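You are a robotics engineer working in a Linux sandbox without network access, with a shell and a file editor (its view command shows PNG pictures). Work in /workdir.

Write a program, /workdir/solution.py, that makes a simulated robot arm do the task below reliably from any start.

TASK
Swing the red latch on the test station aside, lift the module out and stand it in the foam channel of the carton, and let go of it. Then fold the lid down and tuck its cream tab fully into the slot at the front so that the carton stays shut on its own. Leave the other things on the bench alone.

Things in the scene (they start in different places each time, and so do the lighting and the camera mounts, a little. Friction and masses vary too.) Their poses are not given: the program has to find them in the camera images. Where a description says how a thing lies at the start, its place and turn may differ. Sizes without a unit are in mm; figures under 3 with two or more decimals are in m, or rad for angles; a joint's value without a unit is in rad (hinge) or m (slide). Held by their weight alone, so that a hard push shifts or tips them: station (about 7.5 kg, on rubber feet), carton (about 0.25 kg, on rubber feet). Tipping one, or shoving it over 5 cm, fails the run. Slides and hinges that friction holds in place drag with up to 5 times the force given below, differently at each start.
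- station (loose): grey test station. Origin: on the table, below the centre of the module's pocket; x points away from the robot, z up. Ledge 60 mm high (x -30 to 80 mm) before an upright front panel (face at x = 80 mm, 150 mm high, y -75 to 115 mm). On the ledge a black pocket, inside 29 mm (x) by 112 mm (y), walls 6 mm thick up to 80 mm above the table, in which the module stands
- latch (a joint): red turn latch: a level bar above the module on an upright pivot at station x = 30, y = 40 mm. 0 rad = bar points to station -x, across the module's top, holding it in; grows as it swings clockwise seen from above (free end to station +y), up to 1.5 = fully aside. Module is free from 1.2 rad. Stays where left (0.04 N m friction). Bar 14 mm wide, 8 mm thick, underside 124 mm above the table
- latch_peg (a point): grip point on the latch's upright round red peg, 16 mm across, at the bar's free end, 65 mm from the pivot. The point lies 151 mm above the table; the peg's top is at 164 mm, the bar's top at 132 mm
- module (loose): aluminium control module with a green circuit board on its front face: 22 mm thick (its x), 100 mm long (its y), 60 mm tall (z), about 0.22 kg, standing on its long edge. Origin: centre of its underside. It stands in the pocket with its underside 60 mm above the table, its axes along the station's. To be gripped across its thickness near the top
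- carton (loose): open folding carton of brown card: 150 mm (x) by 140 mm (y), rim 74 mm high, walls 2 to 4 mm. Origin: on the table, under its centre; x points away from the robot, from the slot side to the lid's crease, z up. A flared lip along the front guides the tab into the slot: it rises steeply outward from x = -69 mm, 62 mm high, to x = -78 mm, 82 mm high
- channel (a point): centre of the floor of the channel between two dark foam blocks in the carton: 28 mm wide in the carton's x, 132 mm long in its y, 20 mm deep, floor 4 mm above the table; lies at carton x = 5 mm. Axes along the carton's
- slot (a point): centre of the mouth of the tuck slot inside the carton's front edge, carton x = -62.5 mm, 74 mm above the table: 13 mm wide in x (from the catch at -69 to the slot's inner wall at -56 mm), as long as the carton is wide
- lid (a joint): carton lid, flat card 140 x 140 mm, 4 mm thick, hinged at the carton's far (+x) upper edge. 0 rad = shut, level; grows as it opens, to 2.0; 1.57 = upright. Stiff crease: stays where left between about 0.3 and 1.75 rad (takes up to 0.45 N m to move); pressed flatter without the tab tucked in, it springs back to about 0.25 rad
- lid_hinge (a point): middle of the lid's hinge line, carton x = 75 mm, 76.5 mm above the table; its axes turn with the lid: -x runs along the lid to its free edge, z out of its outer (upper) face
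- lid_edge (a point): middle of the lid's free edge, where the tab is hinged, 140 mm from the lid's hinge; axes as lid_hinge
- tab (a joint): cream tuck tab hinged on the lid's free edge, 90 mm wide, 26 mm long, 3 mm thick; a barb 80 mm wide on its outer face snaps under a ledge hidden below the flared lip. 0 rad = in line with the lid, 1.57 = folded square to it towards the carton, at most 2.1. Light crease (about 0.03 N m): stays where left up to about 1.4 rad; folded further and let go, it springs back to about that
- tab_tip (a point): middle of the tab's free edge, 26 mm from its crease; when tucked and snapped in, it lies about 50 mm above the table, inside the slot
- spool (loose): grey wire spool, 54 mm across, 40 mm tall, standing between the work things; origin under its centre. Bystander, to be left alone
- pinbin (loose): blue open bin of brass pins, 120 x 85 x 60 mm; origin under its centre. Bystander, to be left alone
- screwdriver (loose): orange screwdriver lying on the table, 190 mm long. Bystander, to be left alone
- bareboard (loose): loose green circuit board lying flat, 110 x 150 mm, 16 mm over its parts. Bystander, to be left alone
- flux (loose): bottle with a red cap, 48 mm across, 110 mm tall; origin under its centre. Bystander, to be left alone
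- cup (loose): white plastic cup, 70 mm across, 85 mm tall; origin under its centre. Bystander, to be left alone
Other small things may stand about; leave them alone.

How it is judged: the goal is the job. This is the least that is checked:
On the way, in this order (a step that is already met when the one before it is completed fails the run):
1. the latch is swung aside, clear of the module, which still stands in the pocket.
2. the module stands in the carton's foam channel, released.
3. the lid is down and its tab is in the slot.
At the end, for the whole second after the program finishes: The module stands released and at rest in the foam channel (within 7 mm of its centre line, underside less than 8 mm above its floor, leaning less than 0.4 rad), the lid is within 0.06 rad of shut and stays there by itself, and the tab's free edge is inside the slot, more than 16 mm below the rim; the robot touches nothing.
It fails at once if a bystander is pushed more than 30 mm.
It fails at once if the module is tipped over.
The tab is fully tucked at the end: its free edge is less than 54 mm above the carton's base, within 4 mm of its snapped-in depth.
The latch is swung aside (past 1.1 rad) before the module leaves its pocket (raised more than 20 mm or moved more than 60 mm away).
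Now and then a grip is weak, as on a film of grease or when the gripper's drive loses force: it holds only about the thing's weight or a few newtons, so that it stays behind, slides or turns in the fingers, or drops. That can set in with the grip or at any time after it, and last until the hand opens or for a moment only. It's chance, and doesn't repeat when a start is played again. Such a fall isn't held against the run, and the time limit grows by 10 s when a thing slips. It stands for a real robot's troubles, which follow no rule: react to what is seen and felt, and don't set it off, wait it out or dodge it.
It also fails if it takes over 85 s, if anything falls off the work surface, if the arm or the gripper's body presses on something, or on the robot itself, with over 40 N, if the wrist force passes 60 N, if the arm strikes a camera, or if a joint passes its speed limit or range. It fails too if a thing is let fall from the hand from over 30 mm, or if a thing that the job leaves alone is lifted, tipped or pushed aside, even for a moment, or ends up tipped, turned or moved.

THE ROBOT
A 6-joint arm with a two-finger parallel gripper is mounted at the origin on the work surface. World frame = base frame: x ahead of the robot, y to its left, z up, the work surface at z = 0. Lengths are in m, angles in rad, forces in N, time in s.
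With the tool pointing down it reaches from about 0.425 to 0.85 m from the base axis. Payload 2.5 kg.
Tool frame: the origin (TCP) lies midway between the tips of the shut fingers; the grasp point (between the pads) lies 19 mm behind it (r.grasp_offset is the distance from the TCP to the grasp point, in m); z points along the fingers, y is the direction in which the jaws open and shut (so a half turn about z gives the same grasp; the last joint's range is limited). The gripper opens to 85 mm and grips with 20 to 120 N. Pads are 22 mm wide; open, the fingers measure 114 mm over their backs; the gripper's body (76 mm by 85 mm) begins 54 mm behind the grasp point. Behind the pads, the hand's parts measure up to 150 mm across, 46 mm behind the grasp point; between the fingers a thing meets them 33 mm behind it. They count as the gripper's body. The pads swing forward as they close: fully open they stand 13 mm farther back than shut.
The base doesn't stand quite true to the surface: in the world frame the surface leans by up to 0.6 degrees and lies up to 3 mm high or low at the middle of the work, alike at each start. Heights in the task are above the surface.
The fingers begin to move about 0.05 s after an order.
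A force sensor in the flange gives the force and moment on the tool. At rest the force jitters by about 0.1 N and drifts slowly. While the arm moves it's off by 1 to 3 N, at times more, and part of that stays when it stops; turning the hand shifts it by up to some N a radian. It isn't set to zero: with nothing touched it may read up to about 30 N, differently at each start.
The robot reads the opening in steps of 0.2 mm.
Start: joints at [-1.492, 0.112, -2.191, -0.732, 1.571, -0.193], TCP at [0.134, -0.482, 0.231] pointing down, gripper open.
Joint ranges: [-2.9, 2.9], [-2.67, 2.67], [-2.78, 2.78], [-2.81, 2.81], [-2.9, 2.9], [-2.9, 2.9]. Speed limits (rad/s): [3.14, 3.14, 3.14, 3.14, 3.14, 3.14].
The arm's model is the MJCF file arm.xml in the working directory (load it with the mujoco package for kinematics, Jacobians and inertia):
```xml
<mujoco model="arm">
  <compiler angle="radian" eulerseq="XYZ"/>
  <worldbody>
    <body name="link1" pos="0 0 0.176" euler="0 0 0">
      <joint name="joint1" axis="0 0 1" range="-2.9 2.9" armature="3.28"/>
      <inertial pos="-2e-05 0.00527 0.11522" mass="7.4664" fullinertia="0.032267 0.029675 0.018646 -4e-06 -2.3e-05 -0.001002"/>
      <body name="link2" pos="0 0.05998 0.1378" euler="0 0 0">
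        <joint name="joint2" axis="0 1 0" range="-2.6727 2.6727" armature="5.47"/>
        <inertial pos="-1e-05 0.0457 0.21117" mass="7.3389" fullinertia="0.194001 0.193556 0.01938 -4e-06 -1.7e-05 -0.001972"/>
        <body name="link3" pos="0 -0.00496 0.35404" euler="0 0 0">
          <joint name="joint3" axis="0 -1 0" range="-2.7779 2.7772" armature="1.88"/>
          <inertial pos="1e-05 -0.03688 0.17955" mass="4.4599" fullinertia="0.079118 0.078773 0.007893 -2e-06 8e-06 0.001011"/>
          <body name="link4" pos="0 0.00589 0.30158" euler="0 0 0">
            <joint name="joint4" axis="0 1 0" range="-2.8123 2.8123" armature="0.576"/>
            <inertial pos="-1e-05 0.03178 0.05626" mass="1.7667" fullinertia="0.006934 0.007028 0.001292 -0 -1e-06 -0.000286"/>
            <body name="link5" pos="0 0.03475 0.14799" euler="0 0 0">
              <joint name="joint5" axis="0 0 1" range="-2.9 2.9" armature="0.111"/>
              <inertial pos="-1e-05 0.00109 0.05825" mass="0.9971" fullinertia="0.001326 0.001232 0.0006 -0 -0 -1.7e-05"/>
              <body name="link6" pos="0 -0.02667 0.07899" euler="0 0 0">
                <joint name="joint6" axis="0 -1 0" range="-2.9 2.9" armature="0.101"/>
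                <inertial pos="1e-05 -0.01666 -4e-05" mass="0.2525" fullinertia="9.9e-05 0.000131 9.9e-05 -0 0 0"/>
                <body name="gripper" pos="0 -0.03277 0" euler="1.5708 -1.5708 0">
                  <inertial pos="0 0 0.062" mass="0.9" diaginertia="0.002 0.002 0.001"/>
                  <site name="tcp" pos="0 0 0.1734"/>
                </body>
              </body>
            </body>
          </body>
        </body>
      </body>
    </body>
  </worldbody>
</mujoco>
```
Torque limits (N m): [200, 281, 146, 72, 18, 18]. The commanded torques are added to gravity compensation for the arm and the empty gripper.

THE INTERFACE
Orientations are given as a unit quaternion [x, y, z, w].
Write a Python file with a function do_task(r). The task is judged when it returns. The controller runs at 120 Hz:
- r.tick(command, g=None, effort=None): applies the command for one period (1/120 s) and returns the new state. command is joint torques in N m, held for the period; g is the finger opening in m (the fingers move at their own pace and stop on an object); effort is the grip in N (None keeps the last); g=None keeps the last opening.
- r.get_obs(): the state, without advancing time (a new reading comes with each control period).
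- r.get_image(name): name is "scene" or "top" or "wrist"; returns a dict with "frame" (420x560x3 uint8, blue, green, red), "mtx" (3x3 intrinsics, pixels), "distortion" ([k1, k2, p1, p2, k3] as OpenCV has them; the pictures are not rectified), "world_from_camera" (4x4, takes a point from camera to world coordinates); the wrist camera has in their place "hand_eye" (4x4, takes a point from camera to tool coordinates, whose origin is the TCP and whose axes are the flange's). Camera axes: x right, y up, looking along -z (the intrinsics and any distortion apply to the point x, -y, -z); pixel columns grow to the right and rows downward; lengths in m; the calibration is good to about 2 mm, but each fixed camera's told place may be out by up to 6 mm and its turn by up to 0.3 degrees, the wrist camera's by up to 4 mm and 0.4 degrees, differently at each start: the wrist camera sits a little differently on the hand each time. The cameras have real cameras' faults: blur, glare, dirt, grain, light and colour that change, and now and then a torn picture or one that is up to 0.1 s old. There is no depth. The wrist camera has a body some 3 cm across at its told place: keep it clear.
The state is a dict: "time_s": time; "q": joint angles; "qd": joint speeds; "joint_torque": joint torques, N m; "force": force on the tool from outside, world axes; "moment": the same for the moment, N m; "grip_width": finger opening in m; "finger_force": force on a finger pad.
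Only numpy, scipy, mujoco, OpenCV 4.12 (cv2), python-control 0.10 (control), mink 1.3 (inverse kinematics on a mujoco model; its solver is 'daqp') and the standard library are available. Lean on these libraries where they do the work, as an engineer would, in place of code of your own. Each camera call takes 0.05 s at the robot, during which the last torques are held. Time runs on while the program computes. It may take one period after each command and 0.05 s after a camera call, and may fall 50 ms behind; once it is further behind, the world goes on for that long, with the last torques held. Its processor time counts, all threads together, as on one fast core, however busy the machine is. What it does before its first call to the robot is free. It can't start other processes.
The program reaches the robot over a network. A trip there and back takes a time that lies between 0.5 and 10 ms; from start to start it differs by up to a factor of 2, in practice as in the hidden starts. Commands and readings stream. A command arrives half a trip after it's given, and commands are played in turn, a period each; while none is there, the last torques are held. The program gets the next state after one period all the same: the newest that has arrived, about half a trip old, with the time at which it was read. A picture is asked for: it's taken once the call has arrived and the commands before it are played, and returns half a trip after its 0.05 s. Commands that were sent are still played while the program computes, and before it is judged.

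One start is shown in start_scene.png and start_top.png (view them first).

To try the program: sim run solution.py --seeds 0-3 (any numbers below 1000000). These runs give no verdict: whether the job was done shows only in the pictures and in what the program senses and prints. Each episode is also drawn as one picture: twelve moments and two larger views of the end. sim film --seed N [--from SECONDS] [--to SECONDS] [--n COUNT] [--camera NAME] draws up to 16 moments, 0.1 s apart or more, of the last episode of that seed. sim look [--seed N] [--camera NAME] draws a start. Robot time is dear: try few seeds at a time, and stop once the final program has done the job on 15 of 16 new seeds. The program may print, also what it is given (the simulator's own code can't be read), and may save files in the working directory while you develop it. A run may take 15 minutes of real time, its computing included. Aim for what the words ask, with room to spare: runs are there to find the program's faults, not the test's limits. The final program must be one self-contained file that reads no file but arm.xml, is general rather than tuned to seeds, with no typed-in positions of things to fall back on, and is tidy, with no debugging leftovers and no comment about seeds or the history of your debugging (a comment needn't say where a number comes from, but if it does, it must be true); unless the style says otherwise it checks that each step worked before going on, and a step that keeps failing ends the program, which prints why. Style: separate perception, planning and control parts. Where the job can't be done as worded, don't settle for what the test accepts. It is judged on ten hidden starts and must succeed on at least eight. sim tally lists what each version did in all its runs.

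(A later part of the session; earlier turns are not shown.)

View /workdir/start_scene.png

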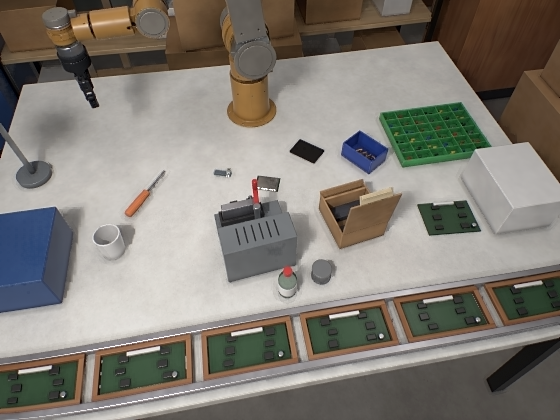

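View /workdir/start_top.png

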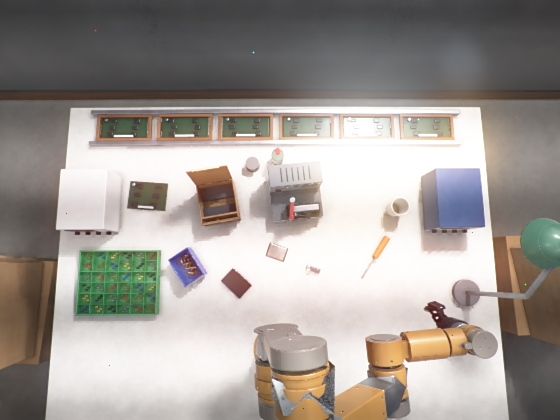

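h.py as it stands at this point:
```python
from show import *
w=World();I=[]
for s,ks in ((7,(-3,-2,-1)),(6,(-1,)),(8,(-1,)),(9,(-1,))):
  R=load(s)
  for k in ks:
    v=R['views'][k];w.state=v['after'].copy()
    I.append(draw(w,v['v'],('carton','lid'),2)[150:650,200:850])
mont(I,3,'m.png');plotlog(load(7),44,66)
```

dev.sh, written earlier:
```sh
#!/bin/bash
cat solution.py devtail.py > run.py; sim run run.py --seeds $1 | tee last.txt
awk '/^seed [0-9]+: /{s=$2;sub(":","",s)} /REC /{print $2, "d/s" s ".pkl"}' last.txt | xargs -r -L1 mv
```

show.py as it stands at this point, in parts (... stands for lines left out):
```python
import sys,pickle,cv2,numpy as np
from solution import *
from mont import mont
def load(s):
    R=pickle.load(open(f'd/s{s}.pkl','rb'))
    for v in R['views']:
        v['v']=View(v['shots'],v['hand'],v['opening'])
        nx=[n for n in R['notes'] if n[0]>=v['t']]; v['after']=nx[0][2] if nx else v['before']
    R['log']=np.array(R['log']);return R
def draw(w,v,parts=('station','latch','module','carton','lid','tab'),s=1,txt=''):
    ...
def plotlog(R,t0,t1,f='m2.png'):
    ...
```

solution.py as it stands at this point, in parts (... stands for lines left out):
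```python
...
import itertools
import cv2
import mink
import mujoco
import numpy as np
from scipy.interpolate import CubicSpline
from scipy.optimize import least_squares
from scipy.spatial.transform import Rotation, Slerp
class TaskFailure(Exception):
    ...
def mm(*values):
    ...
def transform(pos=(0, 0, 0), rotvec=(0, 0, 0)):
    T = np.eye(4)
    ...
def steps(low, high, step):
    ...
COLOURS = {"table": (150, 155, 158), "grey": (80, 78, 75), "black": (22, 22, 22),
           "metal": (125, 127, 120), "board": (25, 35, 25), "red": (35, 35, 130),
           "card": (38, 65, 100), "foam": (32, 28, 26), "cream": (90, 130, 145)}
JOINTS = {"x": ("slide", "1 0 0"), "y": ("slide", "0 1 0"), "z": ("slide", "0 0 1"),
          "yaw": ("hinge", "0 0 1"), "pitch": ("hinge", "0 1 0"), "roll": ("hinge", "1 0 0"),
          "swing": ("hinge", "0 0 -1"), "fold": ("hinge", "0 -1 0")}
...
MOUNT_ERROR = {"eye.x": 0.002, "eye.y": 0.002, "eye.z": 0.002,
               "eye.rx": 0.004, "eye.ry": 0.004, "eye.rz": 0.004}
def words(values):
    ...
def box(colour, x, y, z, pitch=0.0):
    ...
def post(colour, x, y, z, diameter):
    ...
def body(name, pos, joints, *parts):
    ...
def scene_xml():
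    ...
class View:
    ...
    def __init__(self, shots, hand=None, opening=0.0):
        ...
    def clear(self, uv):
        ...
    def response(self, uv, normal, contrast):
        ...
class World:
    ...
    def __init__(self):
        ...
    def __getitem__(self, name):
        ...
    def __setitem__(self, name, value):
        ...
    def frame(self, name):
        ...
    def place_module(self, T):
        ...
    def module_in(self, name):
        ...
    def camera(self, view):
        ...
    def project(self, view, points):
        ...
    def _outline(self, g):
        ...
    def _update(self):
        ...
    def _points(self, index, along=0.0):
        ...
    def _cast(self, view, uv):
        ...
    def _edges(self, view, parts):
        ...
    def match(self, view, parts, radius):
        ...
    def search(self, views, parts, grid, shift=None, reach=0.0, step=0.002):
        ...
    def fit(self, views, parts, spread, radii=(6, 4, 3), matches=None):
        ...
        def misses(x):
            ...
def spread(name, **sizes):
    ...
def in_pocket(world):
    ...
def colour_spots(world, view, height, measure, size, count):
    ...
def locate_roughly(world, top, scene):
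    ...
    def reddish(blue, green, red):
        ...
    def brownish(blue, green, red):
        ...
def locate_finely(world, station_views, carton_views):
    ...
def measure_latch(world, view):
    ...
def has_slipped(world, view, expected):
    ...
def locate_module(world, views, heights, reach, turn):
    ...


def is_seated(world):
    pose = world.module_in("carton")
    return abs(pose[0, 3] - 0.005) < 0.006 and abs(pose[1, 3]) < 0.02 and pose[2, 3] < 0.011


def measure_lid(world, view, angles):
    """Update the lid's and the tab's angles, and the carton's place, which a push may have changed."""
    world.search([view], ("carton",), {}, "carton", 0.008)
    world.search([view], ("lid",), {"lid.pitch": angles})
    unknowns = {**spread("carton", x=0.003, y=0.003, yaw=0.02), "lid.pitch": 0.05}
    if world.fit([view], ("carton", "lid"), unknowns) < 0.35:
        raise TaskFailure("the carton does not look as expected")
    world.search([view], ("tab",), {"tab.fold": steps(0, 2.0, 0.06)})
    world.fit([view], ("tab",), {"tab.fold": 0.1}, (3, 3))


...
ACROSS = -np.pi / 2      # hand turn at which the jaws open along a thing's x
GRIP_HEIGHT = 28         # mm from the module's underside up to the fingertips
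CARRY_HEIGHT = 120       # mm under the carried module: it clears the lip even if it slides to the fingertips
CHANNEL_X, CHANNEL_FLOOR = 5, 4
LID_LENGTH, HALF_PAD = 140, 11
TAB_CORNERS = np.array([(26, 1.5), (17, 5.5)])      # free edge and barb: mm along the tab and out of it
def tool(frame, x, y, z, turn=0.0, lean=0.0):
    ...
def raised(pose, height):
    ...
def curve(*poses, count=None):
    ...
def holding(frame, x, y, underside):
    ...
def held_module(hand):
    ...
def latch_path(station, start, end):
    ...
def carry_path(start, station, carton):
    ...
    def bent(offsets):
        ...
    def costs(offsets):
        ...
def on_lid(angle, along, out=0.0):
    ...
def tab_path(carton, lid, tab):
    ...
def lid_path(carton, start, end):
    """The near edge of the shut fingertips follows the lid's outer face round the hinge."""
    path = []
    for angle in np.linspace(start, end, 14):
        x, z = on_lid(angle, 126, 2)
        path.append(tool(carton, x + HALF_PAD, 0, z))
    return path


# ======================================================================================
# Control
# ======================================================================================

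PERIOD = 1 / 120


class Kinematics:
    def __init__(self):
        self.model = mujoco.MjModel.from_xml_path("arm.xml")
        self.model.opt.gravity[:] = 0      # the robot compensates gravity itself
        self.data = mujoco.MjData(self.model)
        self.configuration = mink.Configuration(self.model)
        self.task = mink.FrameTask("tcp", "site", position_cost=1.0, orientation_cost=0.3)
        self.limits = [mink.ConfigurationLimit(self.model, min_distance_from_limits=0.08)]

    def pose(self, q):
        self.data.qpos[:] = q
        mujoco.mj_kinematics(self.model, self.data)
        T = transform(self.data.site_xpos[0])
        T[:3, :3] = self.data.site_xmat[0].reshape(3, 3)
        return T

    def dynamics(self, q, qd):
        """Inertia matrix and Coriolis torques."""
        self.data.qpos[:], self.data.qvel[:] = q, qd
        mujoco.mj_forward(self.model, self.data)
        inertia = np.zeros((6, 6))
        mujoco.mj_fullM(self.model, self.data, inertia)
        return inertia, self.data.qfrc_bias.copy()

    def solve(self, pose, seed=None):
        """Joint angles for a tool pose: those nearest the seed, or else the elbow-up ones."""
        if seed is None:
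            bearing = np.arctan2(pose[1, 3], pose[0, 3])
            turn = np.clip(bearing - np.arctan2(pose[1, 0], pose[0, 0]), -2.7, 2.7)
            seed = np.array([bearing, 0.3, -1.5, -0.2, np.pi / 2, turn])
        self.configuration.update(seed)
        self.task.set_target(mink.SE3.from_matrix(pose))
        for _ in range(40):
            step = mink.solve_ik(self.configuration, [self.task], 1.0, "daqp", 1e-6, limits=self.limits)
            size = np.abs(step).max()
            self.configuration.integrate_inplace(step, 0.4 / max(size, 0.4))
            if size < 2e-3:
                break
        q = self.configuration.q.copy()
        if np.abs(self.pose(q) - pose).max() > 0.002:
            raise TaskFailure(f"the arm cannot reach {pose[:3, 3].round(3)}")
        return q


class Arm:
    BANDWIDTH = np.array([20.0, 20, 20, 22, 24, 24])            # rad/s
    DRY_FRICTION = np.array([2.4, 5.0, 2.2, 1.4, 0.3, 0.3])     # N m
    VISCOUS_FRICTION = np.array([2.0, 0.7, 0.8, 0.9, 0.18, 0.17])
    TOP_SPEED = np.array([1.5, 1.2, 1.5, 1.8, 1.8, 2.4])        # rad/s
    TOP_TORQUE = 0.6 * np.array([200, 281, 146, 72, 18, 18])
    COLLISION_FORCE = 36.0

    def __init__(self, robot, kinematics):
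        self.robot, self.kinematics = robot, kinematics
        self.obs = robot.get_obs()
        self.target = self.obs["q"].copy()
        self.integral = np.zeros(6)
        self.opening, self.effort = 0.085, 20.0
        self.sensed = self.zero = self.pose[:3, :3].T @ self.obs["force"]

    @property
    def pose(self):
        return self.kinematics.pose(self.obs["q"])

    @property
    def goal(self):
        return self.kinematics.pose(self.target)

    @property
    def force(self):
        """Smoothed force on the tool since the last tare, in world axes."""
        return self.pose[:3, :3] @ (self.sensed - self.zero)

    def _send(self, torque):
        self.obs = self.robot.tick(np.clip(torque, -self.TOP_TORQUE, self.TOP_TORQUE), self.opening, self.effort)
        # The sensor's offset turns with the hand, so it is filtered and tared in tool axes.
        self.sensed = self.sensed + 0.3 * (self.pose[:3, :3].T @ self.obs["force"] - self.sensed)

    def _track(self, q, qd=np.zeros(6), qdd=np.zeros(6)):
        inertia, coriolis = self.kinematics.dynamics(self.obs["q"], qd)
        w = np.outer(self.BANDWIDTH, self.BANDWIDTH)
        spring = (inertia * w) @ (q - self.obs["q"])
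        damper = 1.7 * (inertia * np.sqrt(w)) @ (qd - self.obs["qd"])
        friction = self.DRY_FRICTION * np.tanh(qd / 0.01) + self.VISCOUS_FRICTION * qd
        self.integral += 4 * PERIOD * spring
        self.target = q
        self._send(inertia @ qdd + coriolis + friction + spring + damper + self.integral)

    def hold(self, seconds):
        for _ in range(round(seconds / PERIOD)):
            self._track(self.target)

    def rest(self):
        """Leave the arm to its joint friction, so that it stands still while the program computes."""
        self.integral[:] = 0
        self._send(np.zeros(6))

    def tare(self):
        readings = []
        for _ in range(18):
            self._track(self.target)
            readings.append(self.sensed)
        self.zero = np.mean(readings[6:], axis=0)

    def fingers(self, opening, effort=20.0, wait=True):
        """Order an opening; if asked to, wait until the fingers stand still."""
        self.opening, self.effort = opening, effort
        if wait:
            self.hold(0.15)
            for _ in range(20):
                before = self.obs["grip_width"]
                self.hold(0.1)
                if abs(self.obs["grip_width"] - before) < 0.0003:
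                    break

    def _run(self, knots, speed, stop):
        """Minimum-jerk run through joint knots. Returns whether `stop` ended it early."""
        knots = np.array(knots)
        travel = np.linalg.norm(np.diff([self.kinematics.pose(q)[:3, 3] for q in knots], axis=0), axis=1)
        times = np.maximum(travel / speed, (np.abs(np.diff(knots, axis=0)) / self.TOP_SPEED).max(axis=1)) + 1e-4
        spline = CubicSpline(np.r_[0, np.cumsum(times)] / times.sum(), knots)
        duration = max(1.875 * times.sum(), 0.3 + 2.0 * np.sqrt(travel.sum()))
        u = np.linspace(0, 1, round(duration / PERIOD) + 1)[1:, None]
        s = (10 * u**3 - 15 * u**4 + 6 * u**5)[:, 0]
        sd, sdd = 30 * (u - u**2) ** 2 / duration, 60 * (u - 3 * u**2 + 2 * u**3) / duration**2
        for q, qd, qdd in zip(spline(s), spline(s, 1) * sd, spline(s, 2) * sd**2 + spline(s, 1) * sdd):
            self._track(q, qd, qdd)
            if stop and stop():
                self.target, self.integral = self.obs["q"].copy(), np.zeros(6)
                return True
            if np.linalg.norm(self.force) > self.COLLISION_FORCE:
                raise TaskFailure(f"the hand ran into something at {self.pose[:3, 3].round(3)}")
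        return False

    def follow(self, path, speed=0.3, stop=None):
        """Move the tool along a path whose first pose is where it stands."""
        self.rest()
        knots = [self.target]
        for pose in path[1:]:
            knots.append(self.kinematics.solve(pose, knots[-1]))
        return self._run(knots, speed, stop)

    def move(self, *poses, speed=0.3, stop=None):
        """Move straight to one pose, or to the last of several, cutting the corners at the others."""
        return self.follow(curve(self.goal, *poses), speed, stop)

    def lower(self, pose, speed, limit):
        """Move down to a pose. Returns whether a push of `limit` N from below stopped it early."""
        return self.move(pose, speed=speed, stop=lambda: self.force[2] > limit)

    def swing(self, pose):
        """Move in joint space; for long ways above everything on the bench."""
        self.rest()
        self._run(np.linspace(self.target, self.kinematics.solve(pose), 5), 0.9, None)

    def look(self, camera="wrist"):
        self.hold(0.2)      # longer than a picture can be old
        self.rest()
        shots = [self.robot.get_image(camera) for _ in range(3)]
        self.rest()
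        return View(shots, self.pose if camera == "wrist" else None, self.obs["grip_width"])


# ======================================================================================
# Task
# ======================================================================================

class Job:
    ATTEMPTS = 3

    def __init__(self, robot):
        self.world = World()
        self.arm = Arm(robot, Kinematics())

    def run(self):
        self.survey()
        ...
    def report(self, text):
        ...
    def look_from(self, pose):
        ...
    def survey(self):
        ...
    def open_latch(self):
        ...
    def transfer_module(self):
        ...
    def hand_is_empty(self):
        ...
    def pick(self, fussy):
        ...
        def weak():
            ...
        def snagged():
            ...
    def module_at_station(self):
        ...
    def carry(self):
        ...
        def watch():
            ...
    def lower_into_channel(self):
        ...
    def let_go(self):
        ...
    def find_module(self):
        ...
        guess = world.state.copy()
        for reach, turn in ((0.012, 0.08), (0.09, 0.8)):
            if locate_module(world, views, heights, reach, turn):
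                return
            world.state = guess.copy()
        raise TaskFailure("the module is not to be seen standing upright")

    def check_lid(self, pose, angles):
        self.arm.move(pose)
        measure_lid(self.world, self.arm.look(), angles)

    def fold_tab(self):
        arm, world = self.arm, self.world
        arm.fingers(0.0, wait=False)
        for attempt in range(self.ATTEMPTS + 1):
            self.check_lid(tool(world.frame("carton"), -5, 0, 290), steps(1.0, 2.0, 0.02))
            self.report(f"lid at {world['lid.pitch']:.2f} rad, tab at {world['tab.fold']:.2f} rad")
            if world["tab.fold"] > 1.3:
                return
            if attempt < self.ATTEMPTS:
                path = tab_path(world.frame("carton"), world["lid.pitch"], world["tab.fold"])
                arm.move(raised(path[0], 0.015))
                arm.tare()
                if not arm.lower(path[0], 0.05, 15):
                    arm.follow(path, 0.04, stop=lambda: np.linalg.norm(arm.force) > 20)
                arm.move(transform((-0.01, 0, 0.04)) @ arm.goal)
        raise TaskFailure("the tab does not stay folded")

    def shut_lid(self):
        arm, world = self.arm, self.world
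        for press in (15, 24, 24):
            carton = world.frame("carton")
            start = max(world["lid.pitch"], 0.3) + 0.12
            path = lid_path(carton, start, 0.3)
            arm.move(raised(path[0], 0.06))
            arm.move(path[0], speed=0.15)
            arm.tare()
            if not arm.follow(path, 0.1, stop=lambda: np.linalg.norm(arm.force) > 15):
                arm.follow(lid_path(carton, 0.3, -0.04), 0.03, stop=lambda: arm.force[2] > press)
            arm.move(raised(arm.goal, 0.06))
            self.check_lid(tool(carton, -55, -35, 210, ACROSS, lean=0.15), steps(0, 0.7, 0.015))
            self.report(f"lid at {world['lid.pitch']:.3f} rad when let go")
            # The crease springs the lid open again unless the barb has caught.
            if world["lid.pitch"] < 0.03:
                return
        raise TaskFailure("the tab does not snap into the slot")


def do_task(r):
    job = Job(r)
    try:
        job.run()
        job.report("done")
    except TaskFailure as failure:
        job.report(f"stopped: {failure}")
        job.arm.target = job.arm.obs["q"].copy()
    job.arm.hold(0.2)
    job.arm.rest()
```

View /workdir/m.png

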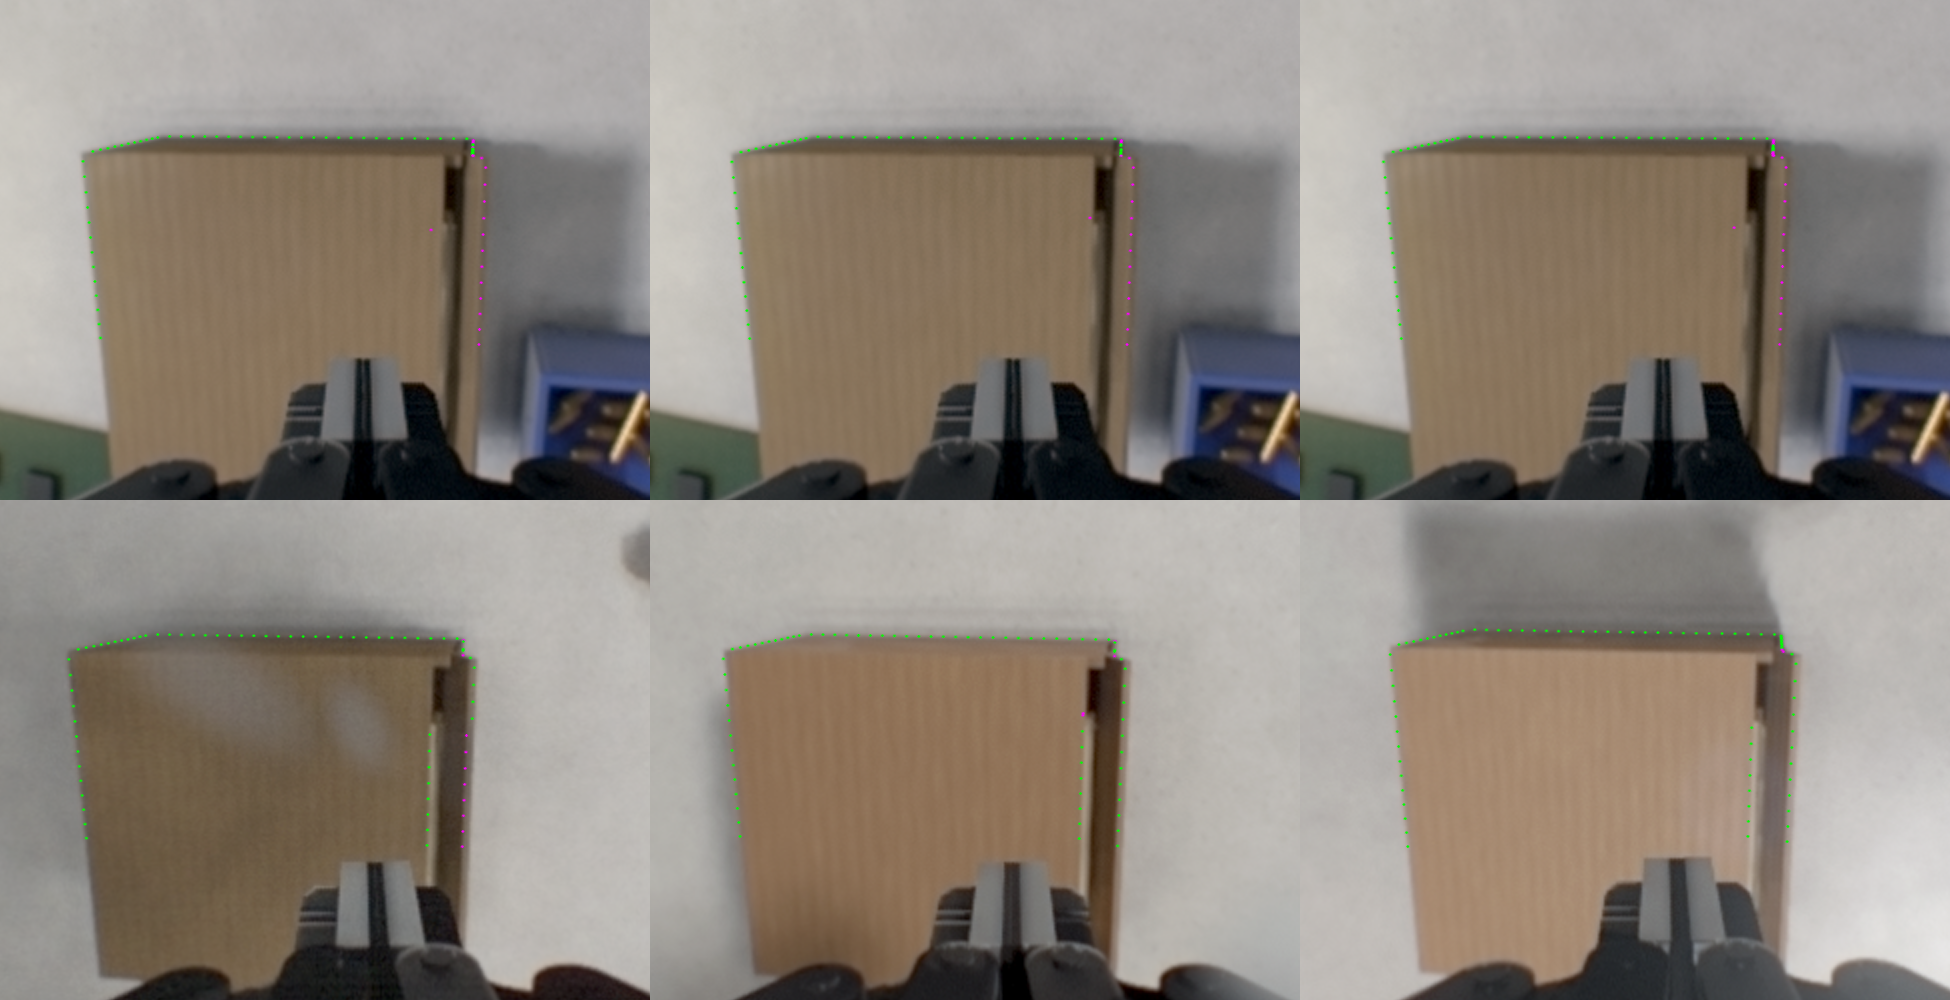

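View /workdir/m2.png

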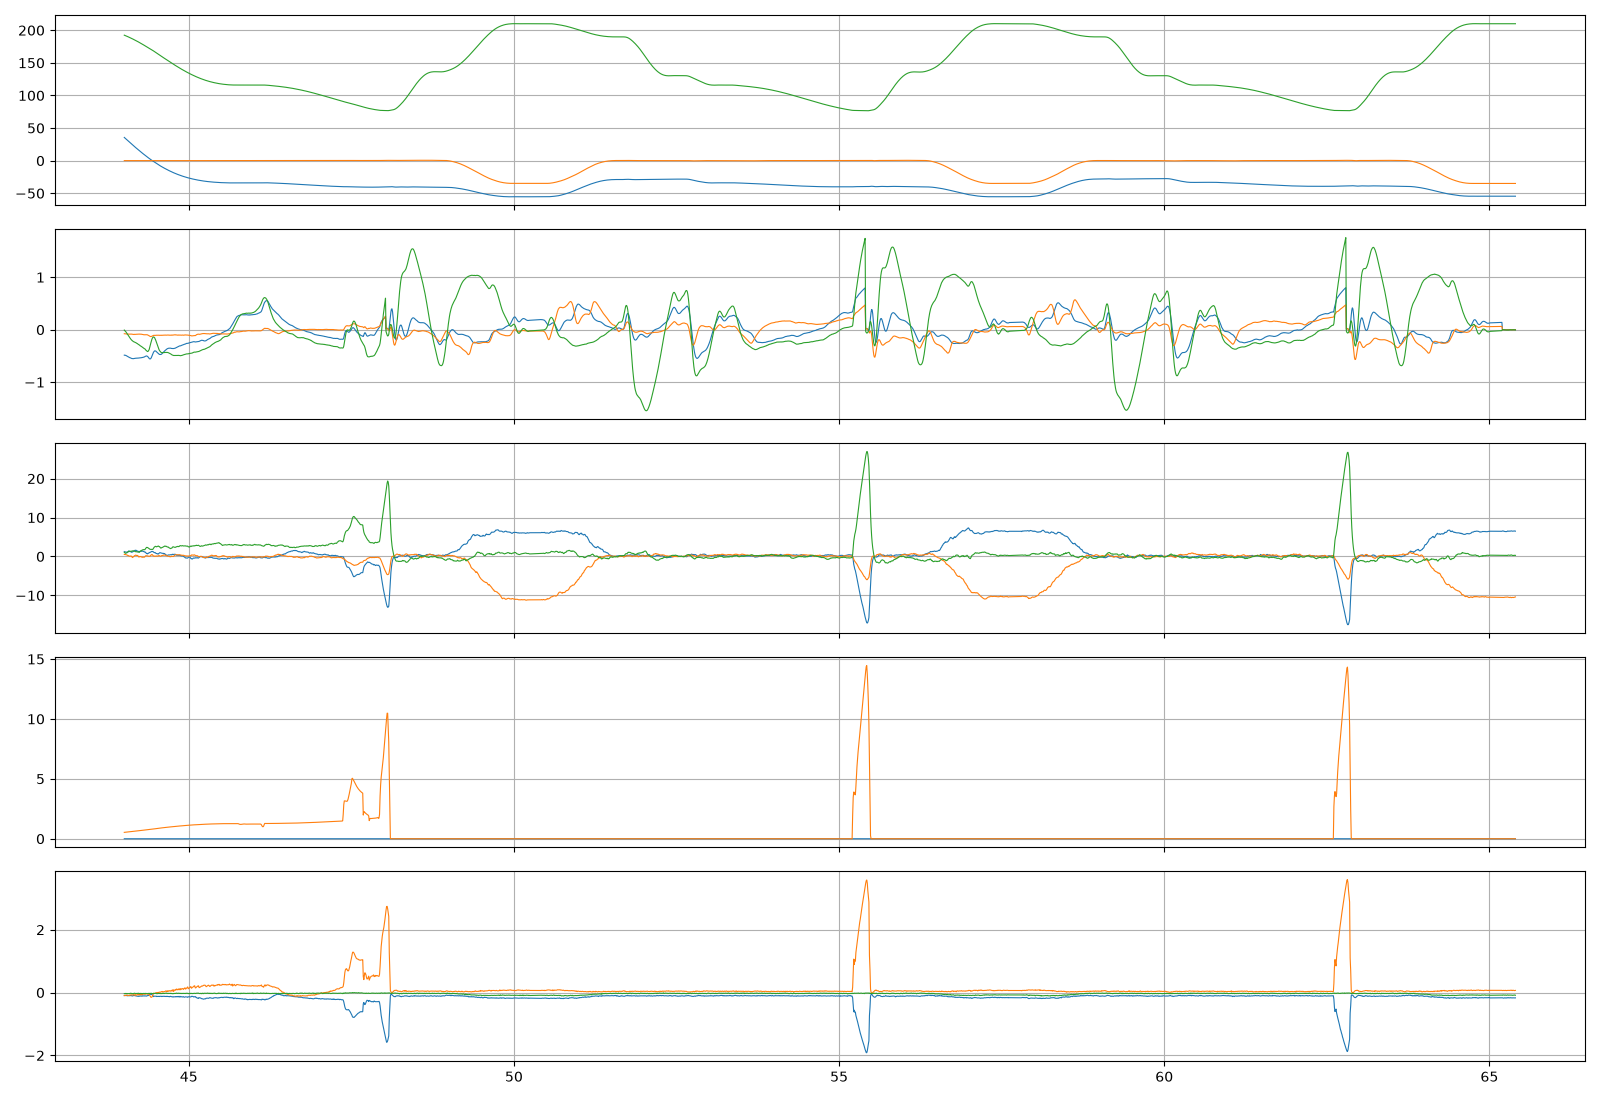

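```bash
cd /workdir; python - <<'E'
s=open('solution.py').read()
i=s.index('    def check_lid');j=s.index('def do_task')
s=s[:i]+'''    def fold_tab(self):
        arm, world = self.arm, self.world
        arm.fingers(0.0, wait=False)
        for attempt in range(self.ATTEMPTS + 1):
            arm.move(tool(world.frame("carton"), -5, 0, 290))
            measure_lid(world, arm.look())
            self.report(f"lid at {world['lid.pitch']:.2f} rad, tab at {world['tab.fold']:.2f} rad")
            if world["tab.fold"] > 1.3:
                return
            if attempt < self.ATTEMPTS:
                path = tab_path(world.frame("carton"), world["lid.pitch"], world["tab.fold"])
                arm.move(raised(path[0], 0.015))
                arm.tare()
                if not arm.lower(path[0], 0.05, 15):
                    arm.follow(path, 0.04, stop=lambda: np.linalg.norm(arm.force) > 20)
                arm.move(transform((-0.01, 0, 0.04)) @ arm.goal)
        raise TaskFailure("the tab does not stay folded")

    def shut_lid(self):
        arm, carton = self.arm, self.world.frame("carton")
        swing, tuck = lid_path(carton, self.world["lid.pitch"] + 0.12, 0.3), lid_path(carton, 0.3, -0.05)
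        arm.move(raised(swing[0], 0.06))
        arm.move(swing[0], speed=0.15)
        arm.tare()
        if arm.follow(swing, 0.1, stop=lambda: np.linalg.norm(arm.force) > 15):
            raise TaskFailure("the lid is blocked")
        for press in PRESS_FORCES:
            landed = arm.follow(tuck, 0.03, stop=lambda: arm.force[2] > press)
            pressed = arm.goal
            gap = (np.linalg.inv(carton) @ pressed)[2, 3] - on_lid(0, 0, 2)[1] / 1000
            # Unless the barb has caught, the crease springs the lid up and the fingers feel it here.
            arm.move(raised(pressed, 0.012))
            sprang = arm.move(raised(pressed, 0.003), speed=0.03, stop=lambda: arm.obs["finger_force"] > 0.3)
            self.report(f"lid pressed to {1000 * gap:+.1f} mm from shut; it {'sprang back' if sprang else 'stays down'}")
            if landed and abs(gap) < 0.004 and not sprang:
                arm.move(raised(pressed, 0.08))
                return
            arm.move(tuck[0])
        raise TaskFailure("the tab does not snap into the slot")


'''+s[j:]
s=s.replace('def measure_lid(world, view, angles)','def measure_lid(world, view)').replace('{"lid.pitch": angles}','{"lid.pitch": steps(1.0, 2.0, 0.02)}')
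s=s.replace('in PRESS_FORCES','in self.PRESS_FORCES').replace('    ATTEMPTS = 3\n','    ATTEMPTS = 3\n    PRESS_FORCES = (15, 24, 24)      # N on the lid, at each attempt to snap the tab in\n')
open('solution.py','w').write(s)
E
cat > injA.py <<'E'
Job.PRESS_FORCES=(5.5,15,24)
_s2=Arm._send;_S={'n':0}
def _sendA(self,tq):
    z=self.pose[2,3]
    if _S['n']==0 and self.effort==80 and z>0.096: _S['n']=1
    if _S['n']==1:
        if self.opening==0: self.opening=0.026
        if z>0.125: self.opening=0.0;_S['n']=2
        if self.effort!=80:_S['n']=2
    _s2(self,tq)
Arm._send=_sendA
E
cat > injB.py <<'E'
_s2=Arm._send;_S={'n':0}
def _sendB(self,tq):
    if _S['n']==0 and self.effort==80 and abs(self.pose[1,3]-_J[0].world['station.y'])>0.2: _S['n']=1
    if _S['n']>0:
        _S['n']+=1
        if _S['n']==2: self.opening=0.026
        if _S['n']==20: self.opening=0.0
    _s2(self,tq)
Arm._send=_sendB
E
sed -i 's/cat solution.py devtail.py/cat solution.py devtail.py $2/' dev.sh; ./dev.sh 10 injA.py; ./dev.sh 11 injB.py
```

```text
seed 10: ran (56.13 s, 1.22 s of it while the program computed)
  peaks (forces smoothed over 0.04 s; joint_speed as a share of its limit): {'wrist_N': 34.72, 'joint_speed': 0.76}
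  printed:
     13.5 s  station and carton located, 80% of their edges confirmed
     19.7 s  latch at 1.47 rad
     22.5 s  the grip did not hold during the lift
     35.6 s  module set down +0.5 mm from the expected height
     40.3 s  module stands in the channel
     41.2 s  lid at 1.69 rad, tab at 2.08 rad
     49.0 s  lid pressed to +10.0 mm from shut; it sprang back
     52.0 s  lid pressed to +3.6 mm from shut; it sprang back
     54.6 s  stopped: the hand ran into something at [ 0.557 -0.141  0.082]
    REC d/r_221488988.pkl
seed 10 drawn, picture: /workdir/pics/film_13_10.png
1 run
seed 11: ran (34.11 s, 2.87 s of it while the program computed)
  peaks (forces smoothed over 0.04 s; joint_speed as a share of its limit): {'wrist_N': 10.33, 'joint_speed': 0.76}
  printed:
     13.6 s  station and carton located, 81% of their edges confirmed
     19.8 s  latch at 1.47 rad
     26.0 s  the module fell out of the fingers
     31.0 s  stopped: the module is not to be seen standing upright
    REC d/r_221533702.pkl
seed 11 drawn, picture: /workdir/pics/film_14_11.png
1 run
```

```bash
cd /workdir; cat > h.py <<'E'
from show import *
w=World();I=[]
for s,ks in ((10,(-1,9,10)),(11,(-2,-1))):
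  R=load(s)
  for k in ks:
    v=R['views'][k];w.state=v['after'].copy()
    I.append(draw(w,v['v'],('tab','lid','module'),1))
R=load(10);v=R['views'][-1];w.state=v['after'].copy();I.append(draw(w,v['v'],None,2)[:420,280:840])
for f in steps(0,2,.1): print(round(f,1),round(w.search([v['v']],('tab',),{'tab.fold':[f]}),2),len(w._edges(v['v'],('tab',))[0]),end=' | ')
mont(I,3,'m.png');plotlog(R,44,66)
E
python h.py; sim film --seed 11 --from 24.5 --to 27 --n 12 --camera wrist
```

View /workdir/m.png

```text
0.0 -0.06 38 | 0.1 -0.06 38 | 0.2 -0.09 38 | 0.3 0.15 38 | 0.4 0.24 38 | 0.5 -0.14 38 | 0.6 0.18 38 | 0.7 -0.07 38 | 0.8 -0.11 38 | 0.9 -0.07 38 | 1.0 -0.07 38 | 1.1 0.17 38 | 1.2 0.21 38 | 1.3 0.22 38 | 1.4 0.23 38 | 1.5 0.19 38 | 1.6 0.17 38 | 1.7 0.24 53 | 1.8 0.42 53 | 1.9 0.46 53 | 2.0 0.31 23 | picture: /workdir/pics/part_1_11.png
```

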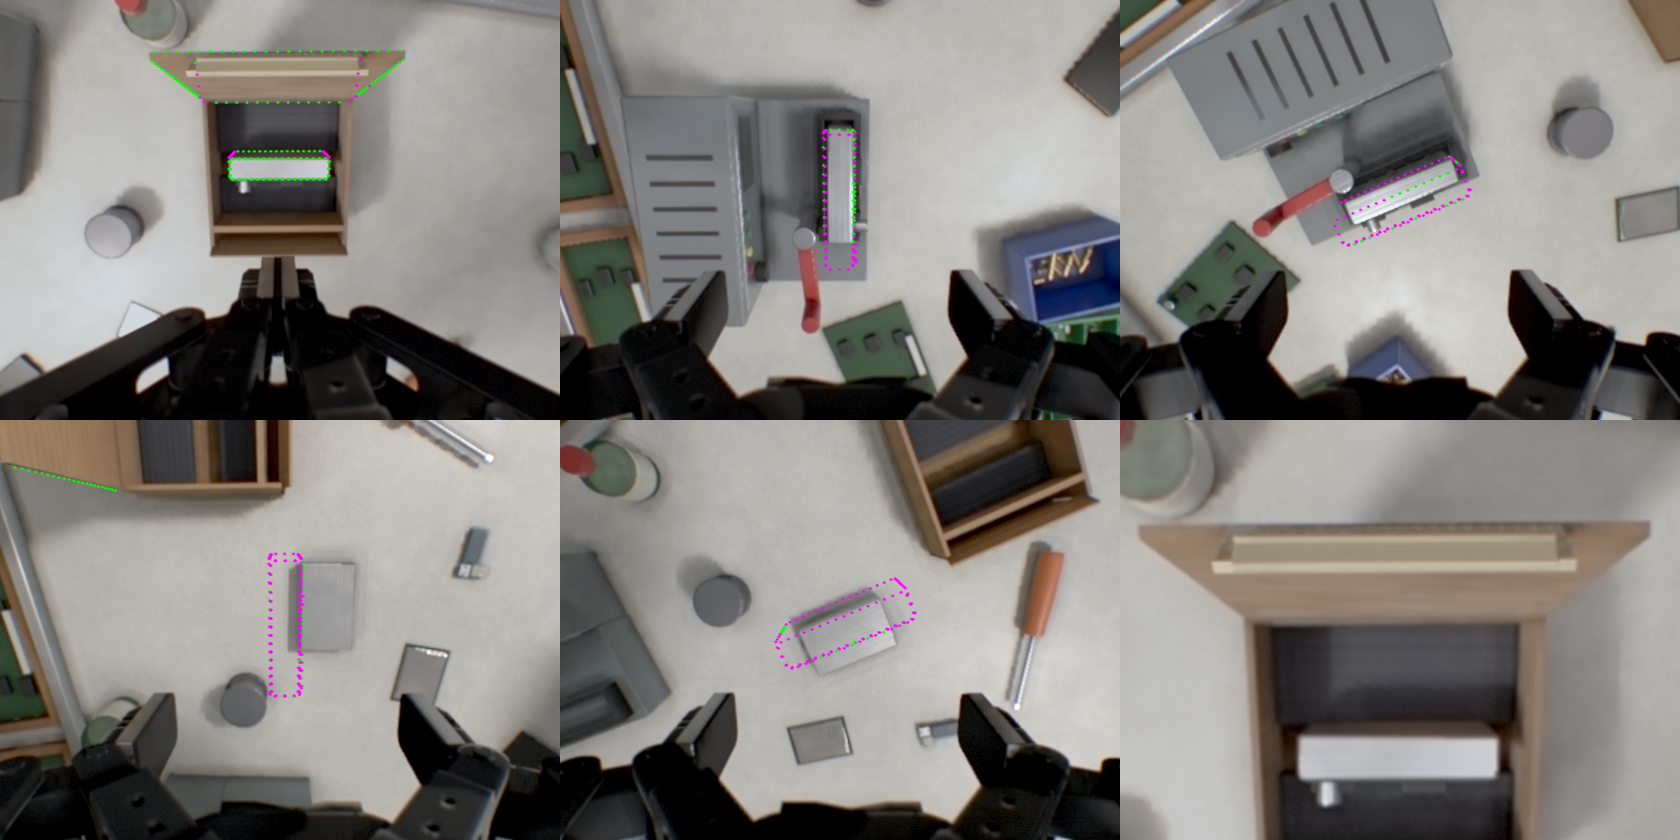

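```bash
cd /workdir; cat > h.py <<'E'
from show import *
import matplotlib;matplotlib.use('Agg');import matplotlib.pyplot as P
_,ax=P.subplots(4,5,figsize=(18,12));ax=iter(ax.ravel())
for s in (1,2,3,4,5,6,7,8,9,10):
  R=load(s);V=[v['v'] for v in R['views']];w=World()
  locate_roughly(w,V[0],V[1]);locate_finely(w,V[5:8],V[2:5])
  c=0
  for v in V[8:]:
    p=np.linalg.inv(w.frame('carton'))@v.hand
    if abs(p[2,3]-.29)<.005 and p[0,0]>.99 and c<2:
        c+=1;measure_lid(w,v);f0=w['tab.fold'];F=steps(0,2.1,.03);C=[]
        for f in F:
            w['tab.fold']=f;T=w.frame('tab');pts=np.array([[-.026,y,0,1] for y in np.linspace(-.035,.035,30)])@T.T
            uv=w.project(v,pts[:,:3]).astype(np.float32);C.append(np.median(cv2.remap(v.image,uv[None],None,1)[0],axis=0))
        b,g,r=np.array(C).T;a=next(ax);a.plot(F,g/r,'g',F,b/r,'b',F,(g-b)/np.maximum(r-b,5),'k',F,r/200,'r');a.axvline(f0);a.set_ylim(0,1.2);a.set_title(str(s));a.grid()
P.tight_layout();P.savefig('m.png')
for s in range(1,12):
    L=pickle.load(open(f'd/s{s}.pkl','rb'))['log'];L=np.array(L);g=(L[:,16]>.018)&(L[:,16]<.0225)&(L[:,17]>0);p=(L[:,16]>.013)&(L[:,16]<.017)&(L[:,17]>0)
    print(s,np.percentile(L[g,17],[3,50]).round(1),np.percentile(L[p,17],[5,50]).round(1))
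E
python h.py
```

View /workdir/m.png

```text
1 [79.8 79.9] [23.6 23.8]
2 [79.1 79.1] [23.5 23.7]
3 [79.9 79.9] [23.7 24. ]
4 [80.  80.1] [23.7 24.1]
5 [79.2 79.2] [23.4 24. ]
6 [80.1 80.1] [23.7 24. ]
7 [79.1 79.1] [23.8 24. ]
8 [79.8 79.8] [23.9 24.3]
9 [79.7 79.7] [23.9 24.2]
10 [80.2 80.2] [23.9 24.4]
11 [80.1 80.1] [23.8 24.2]
/workdir/h.py:15: RuntimeWarning: invalid value encountered in divide
  b,g,r=np.array(C).T;a=next(ax);a.plot(F,g/r,'g',F,b/r,'b',F,(g-b)/np.maximum(r-b,5),'k',F,r/200,'r');a.axvline(f0);a.set_ylim(0,1.2);a.set_title(str(s));a.grid()
```

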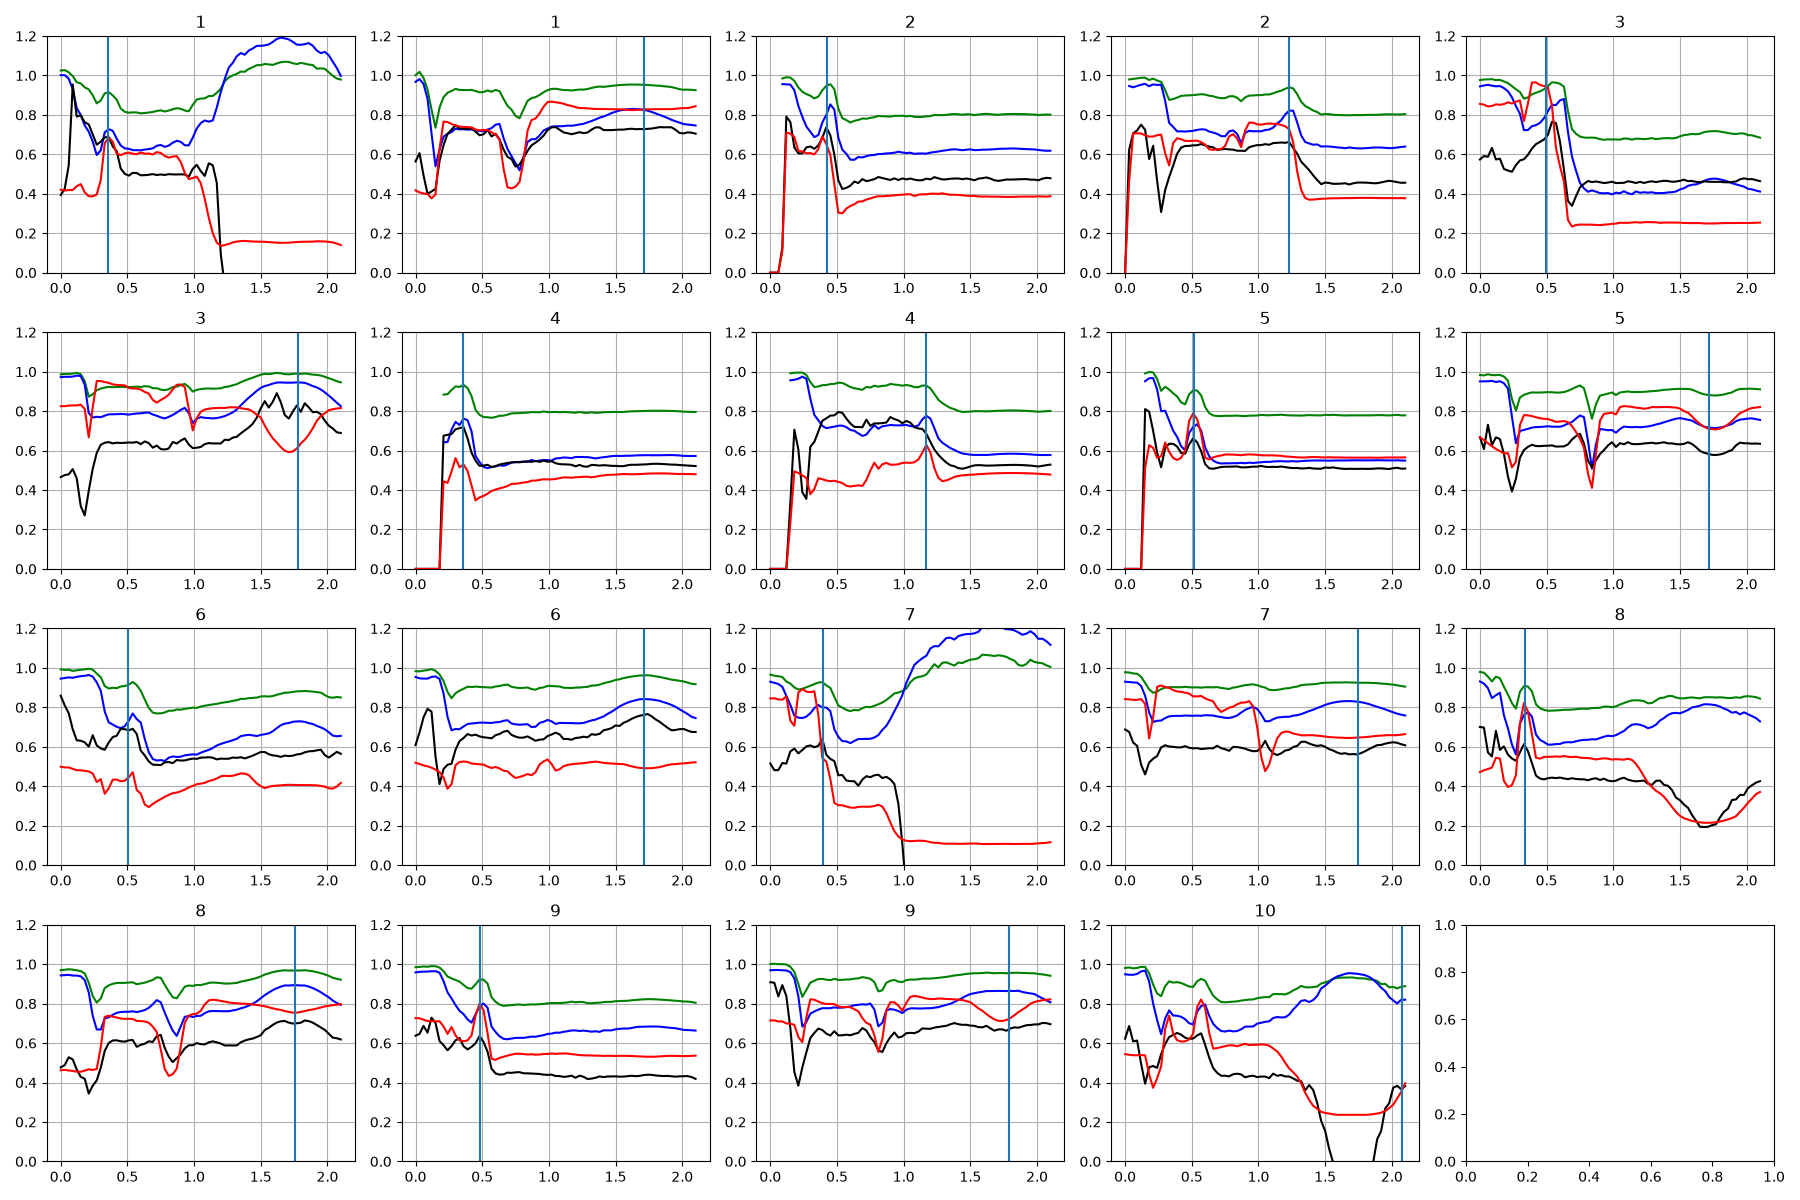

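```bash
cd /workdir; python - <<'E'
s=open('solution.py').read()
s=s.replace('''    world.search([view], ("tab",), {"tab.fold": steps(0, 2.0, 0.06)})
    world.fit([view], ("tab",), {"tab.fold": 0.1}, (3, 3))
''','''

def measure_tab(world, view):
    """Update the tab's angle from how far its cream reaches in front of the upright lid, seen from above.
    Folds beyond 1.5 rad look alike from there."""
    def hue(frame, points):
        uv = world.project(view, points @ frame[:3, :3].T + frame[:3, 3]).astype(np.float32)
        blue, green, red = np.median(cv2.remap(view.image, uv[None], None, cv2.INTER_LINEAR)[0], axis=0)
        return (green - blue) / (red - blue) if red - blue > 8 else 0.0

    card = hue(world.frame("lid"), mm(*itertools.product(range(-125, -90, 5), (-60, -56, 56, 60), [-2])))
    free_edge = mm(*itertools.product([-26], range(-35, 36, 2), [-1.5]))
    folds, creamy = steps(0.15, 1.5, 0.03), []
    for fold in folds:
        world["tab.fold"] = fold
        creamy.append(np.clip((hue(world.frame("tab"), free_edge) - card - 0.07) / 0.04, -0.4, 1))
    world["tab.fold"] = folds[np.cumsum(creamy).argmax()]
''')
s=s.replace("Update the lid's and the tab's angles, and","Update the open lid's angle, and")
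s=s.replace('''            measure_lid(world, arm.look())
''','''            view = arm.look()
            measure_lid(world, view)
            measure_tab(world, view)
''')
s=s.replace('stop=lambda: arm.force[2] > press)','stop=lambda: np.linalg.norm(arm.force) > press)').replace('(15, 24, 24) ','(18, 27, 27) ')
open('solution.py','w').write(s)
E
cat > h3.py <<'E'
from show import *
import solution
for s in map(int,sys.argv[1:]):
  R=load(s);V=[v['v'] for v in R['views']];w=World()
  locate_roughly(w,V[0],V[1]);locate_finely(w,V[5:8],V[2:5]);print(s,end=': ')
  for v in V[8:]:
    p=np.linalg.inv(w.frame('carton'))@v.hand
    if abs(p[2,3]-.29)<.005 and p[0,0]>.99:
        measure_lid(w,v);measure_tab(w,v);f=w['tab.fold'];w.fit([v],('tab',),{'tab.fold':.1},(3,3));print(round(w['lid.pitch'],2),round(f,2),round(w['tab.fold'],2),end=' | ')
  print()
E
python h3.py 1 2 3 4 5 6 7 8 9 10
```

```text
1: 1.62 0.36 0.35 | 
Traceback (most recent call last):
  File "/workdir/h3.py", line 9, in <module>
    measure_lid(w,v);measure_tab(w,v);f=w['tab.fold'];w.fit([v],('tab',),{'tab.fold':.1},(3,3));print(round(w['lid.pitch'],2),round(f,2),round(w['tab.fold'],2),end=' | ')
    ~~~~~~~~~~~^^^^^
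  File "/workdir/solution.py", line 422, in measure_lid
    raise TaskFailure("the carton does not look as expected")
solution.TaskFailure: the carton does not look as expected
```

```bash
cd /workdir; cat > h.py <<'E'
from show import *
for s in range(1,11):
  R=load(s);V=[v['v'] for v in R['views']];w=World()
  locate_roughly(w,V[0],V[1]);locate_finely(w,V[5:8],V[2:5]);w.place_module(w.frame('carton')@transform(mm(5,0,4)));st=w.state.copy();C=w.frame('carton')
  for v in V[8:]:
    p=np.linalg.inv(w.frame('carton'))@v.hand
    if abs(p[2,3]-.29)<.005 and p[0,0]>.99:
      print(s,round(st[w.names.index('lid.pitch')],2),end=': ')
      for tab in (.35,1.5):
        w.state=st.copy();w['tab.fold']=tab
        a=w.search([v],('carton',),{},'carton',.008);d=(w.frame('carton')-C)[:2,3]*1e3
        sc=[(round(w.search([v],('lid',),{'lid.pitch':[x]}),2),round(x,2)) for x in steps(1,2,.02)];sc.sort(reverse=True)
        w['lid.pitch']=sc[0][1];m=w.fit([v],('carton','lid'),{**spread("carton", x=0.003, y=0.003, yaw=0.02), "lid.pitch": 0.05})
        print(round(a,2),d.round(),*sc[0],'alt',*[x for x in sc if abs(x[1]-sc[0][1])>.05][0],'fit',round(m,2),round(w['lid.pitch'],3),end='  |  ')
      print()
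E
python h.py
```

```text
1 1.62: 0.69 [-2.  2.] 0.6 1.64 alt 0.2 1.0 fit 0.77 1.623  |  0.65 [-2.  2.] 0.62 1.64 alt 0.2 1.0 fit 0.71 1.623  |  
1 1.62: 0.49 [-4.  2.] 0.47 1.62 alt 0.36 1.04 fit 0.65 1.585  |  0.61 [-4.  2.] 0.53 1.62 alt 0.36 1.04 fit 0.77 1.585  |  
2 1.72: 0.48 [2. 2.] 0.57 1.7 alt 0.25 1.76 fit 0.66 1.72  |  0.48 [2. 2.] 0.58 1.68 alt 0.37 1.74 fit 0.5 1.669  |  
2 1.72: 0.46 [2. 2.] 0.64 1.7 alt 0.27 1.64 fit 0.61 1.71  |  0.46 [2. 2.] 0.63 1.7 alt 0.22 1.64 fit 0.64 1.711  |  
2 1.72: 0.46 [2. 2.] 0.57 1.68 alt 0.31 1.14 fit 0.62 1.693  |  0.46 [2. 2.] 0.58 1.68 alt 0.31 1.14 fit 0.64 1.694  |  
3 1.67: 0.56 [0. 0.] 0.72 1.68 alt 0.29 1.62 fit 0.73 1.674  |  0.56 [0. 0.] 0.69 1.68 alt 0.3 1.6 fit 0.73 1.675  |  
3 1.67: 0.55 [0. 0.] 0.63 1.64 alt 0.12 1.5 fit 0.73 1.637  |  0.55 [0. 0.] 0.49 1.66 alt 0.15 1.6 fit 0.74 1.639  |  
4 1.71: 0.64 [0. 0.] 0.72 1.7 alt 0.35 1.76 fit 0.85 1.71  |  0.64 [0. 0.] 0.7 1.72 alt 0.26 1.78 fit 0.85 1.71  |  
4 1.71: 0.65 [0. 0.] 0.72 1.7 alt 0.3 1.64 fit 0.89 1.702  |  0.65 [0. 0.] 0.78 1.7 alt 0.29 1.76 fit 0.9 1.704  |  
4 1.71: 0.65 [0. 0.] 0.73 1.68 alt 0.29 1.62 fit 0.88 1.687  |  0.65 [0. 0.] 0.7 1.68 alt 0.2 1.74 fit 0.89 1.688  |  
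5 1.7: 0.73 [0. 2.] 0.46 1.7 alt 0.24 1.76 fit 0.71 1.706  |  0.73 [0. 2.] 0.52 1.7 alt 0.29 1.64 fit 0.74 1.7  |  
5 1.7: 0.7 [0. 2.] 0.49 1.68 alt 0.29 1.0 fit 0.77 1.682  |  0.7 [0. 2.] 0.44 1.68 alt 0.29 1.0 fit 0.79 1.683  |  
6 1.7: 0.58 [-2.  0.] 0.73 1.7 alt 0.34 1.76 fit 0.75 1.699  |  0.62 [-2.  0.] 0.75 1.7 alt 0.27 1.76 fit 0.72 1.698  |  
6 1.7: 0.62 [-8.  0.] 0.52 1.74 alt 0.33 1.8 fit 0.59 1.72  |  0.61 [-8.  0.] 0.53 1.74 alt 0.25 1.8 fit 0.64 1.719  |  
7 1.64: 0.64 [0. 0.] 0.66 1.64 alt 0.23 1.7 fit 0.92 1.643  |  0.58 [0. 0.] 0.69 1.64 alt 0.29 1.58 fit 0.91 1.638  |  
7 1.64: 0.55 [-2.  0.] 0.54 1.64 alt 0.21 1.7 fit 0.73 1.642  |  0.56 [0. 0.] 0.67 1.64 alt 0.12 1.28 fit 0.88 1.637  |  
8 1.69: 0.59 [0. 0.] 0.58 1.68 alt 0.12 1.74 fit 0.82 1.689  |  0.53 [0. 0.] 0.58 1.68 alt 0.1 1.0 fit 0.83 1.691  |  
8 1.69: 0.57 [-6.  2.] 0.44 1.74 alt 0.14 1.8 fit 0.63 1.713  |  0.52 [-6.  2.] 0.45 1.74 alt 0.17 1.62 fit 0.69 1.713  |  
9 1.72: 0.56 [0. 0.] 0.42 1.72 alt 0.22 1.66 fit 0.77 1.718  |  0.56 [0. 0.] 0.45 1.72 alt 0.36 1.66 fit 0.76 1.721  |  
9 1.72: 0.54 [0. 0.] 0.42 1.7 alt 0.11 1.6 fit 0.67 1.696  |  0.54 [0. 0.] 0.33 1.7 alt 0.14 1.64 fit 0.71 1.7  |  
10 1.69: 0.66 [0. 0.] 0.58 1.68 alt 0.27 1.6 fit 0.87 1.693  |  0.6 [0. 0.] 0.53 1.68 alt 0.27 1.6 fit 0.87 1.691  |
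```

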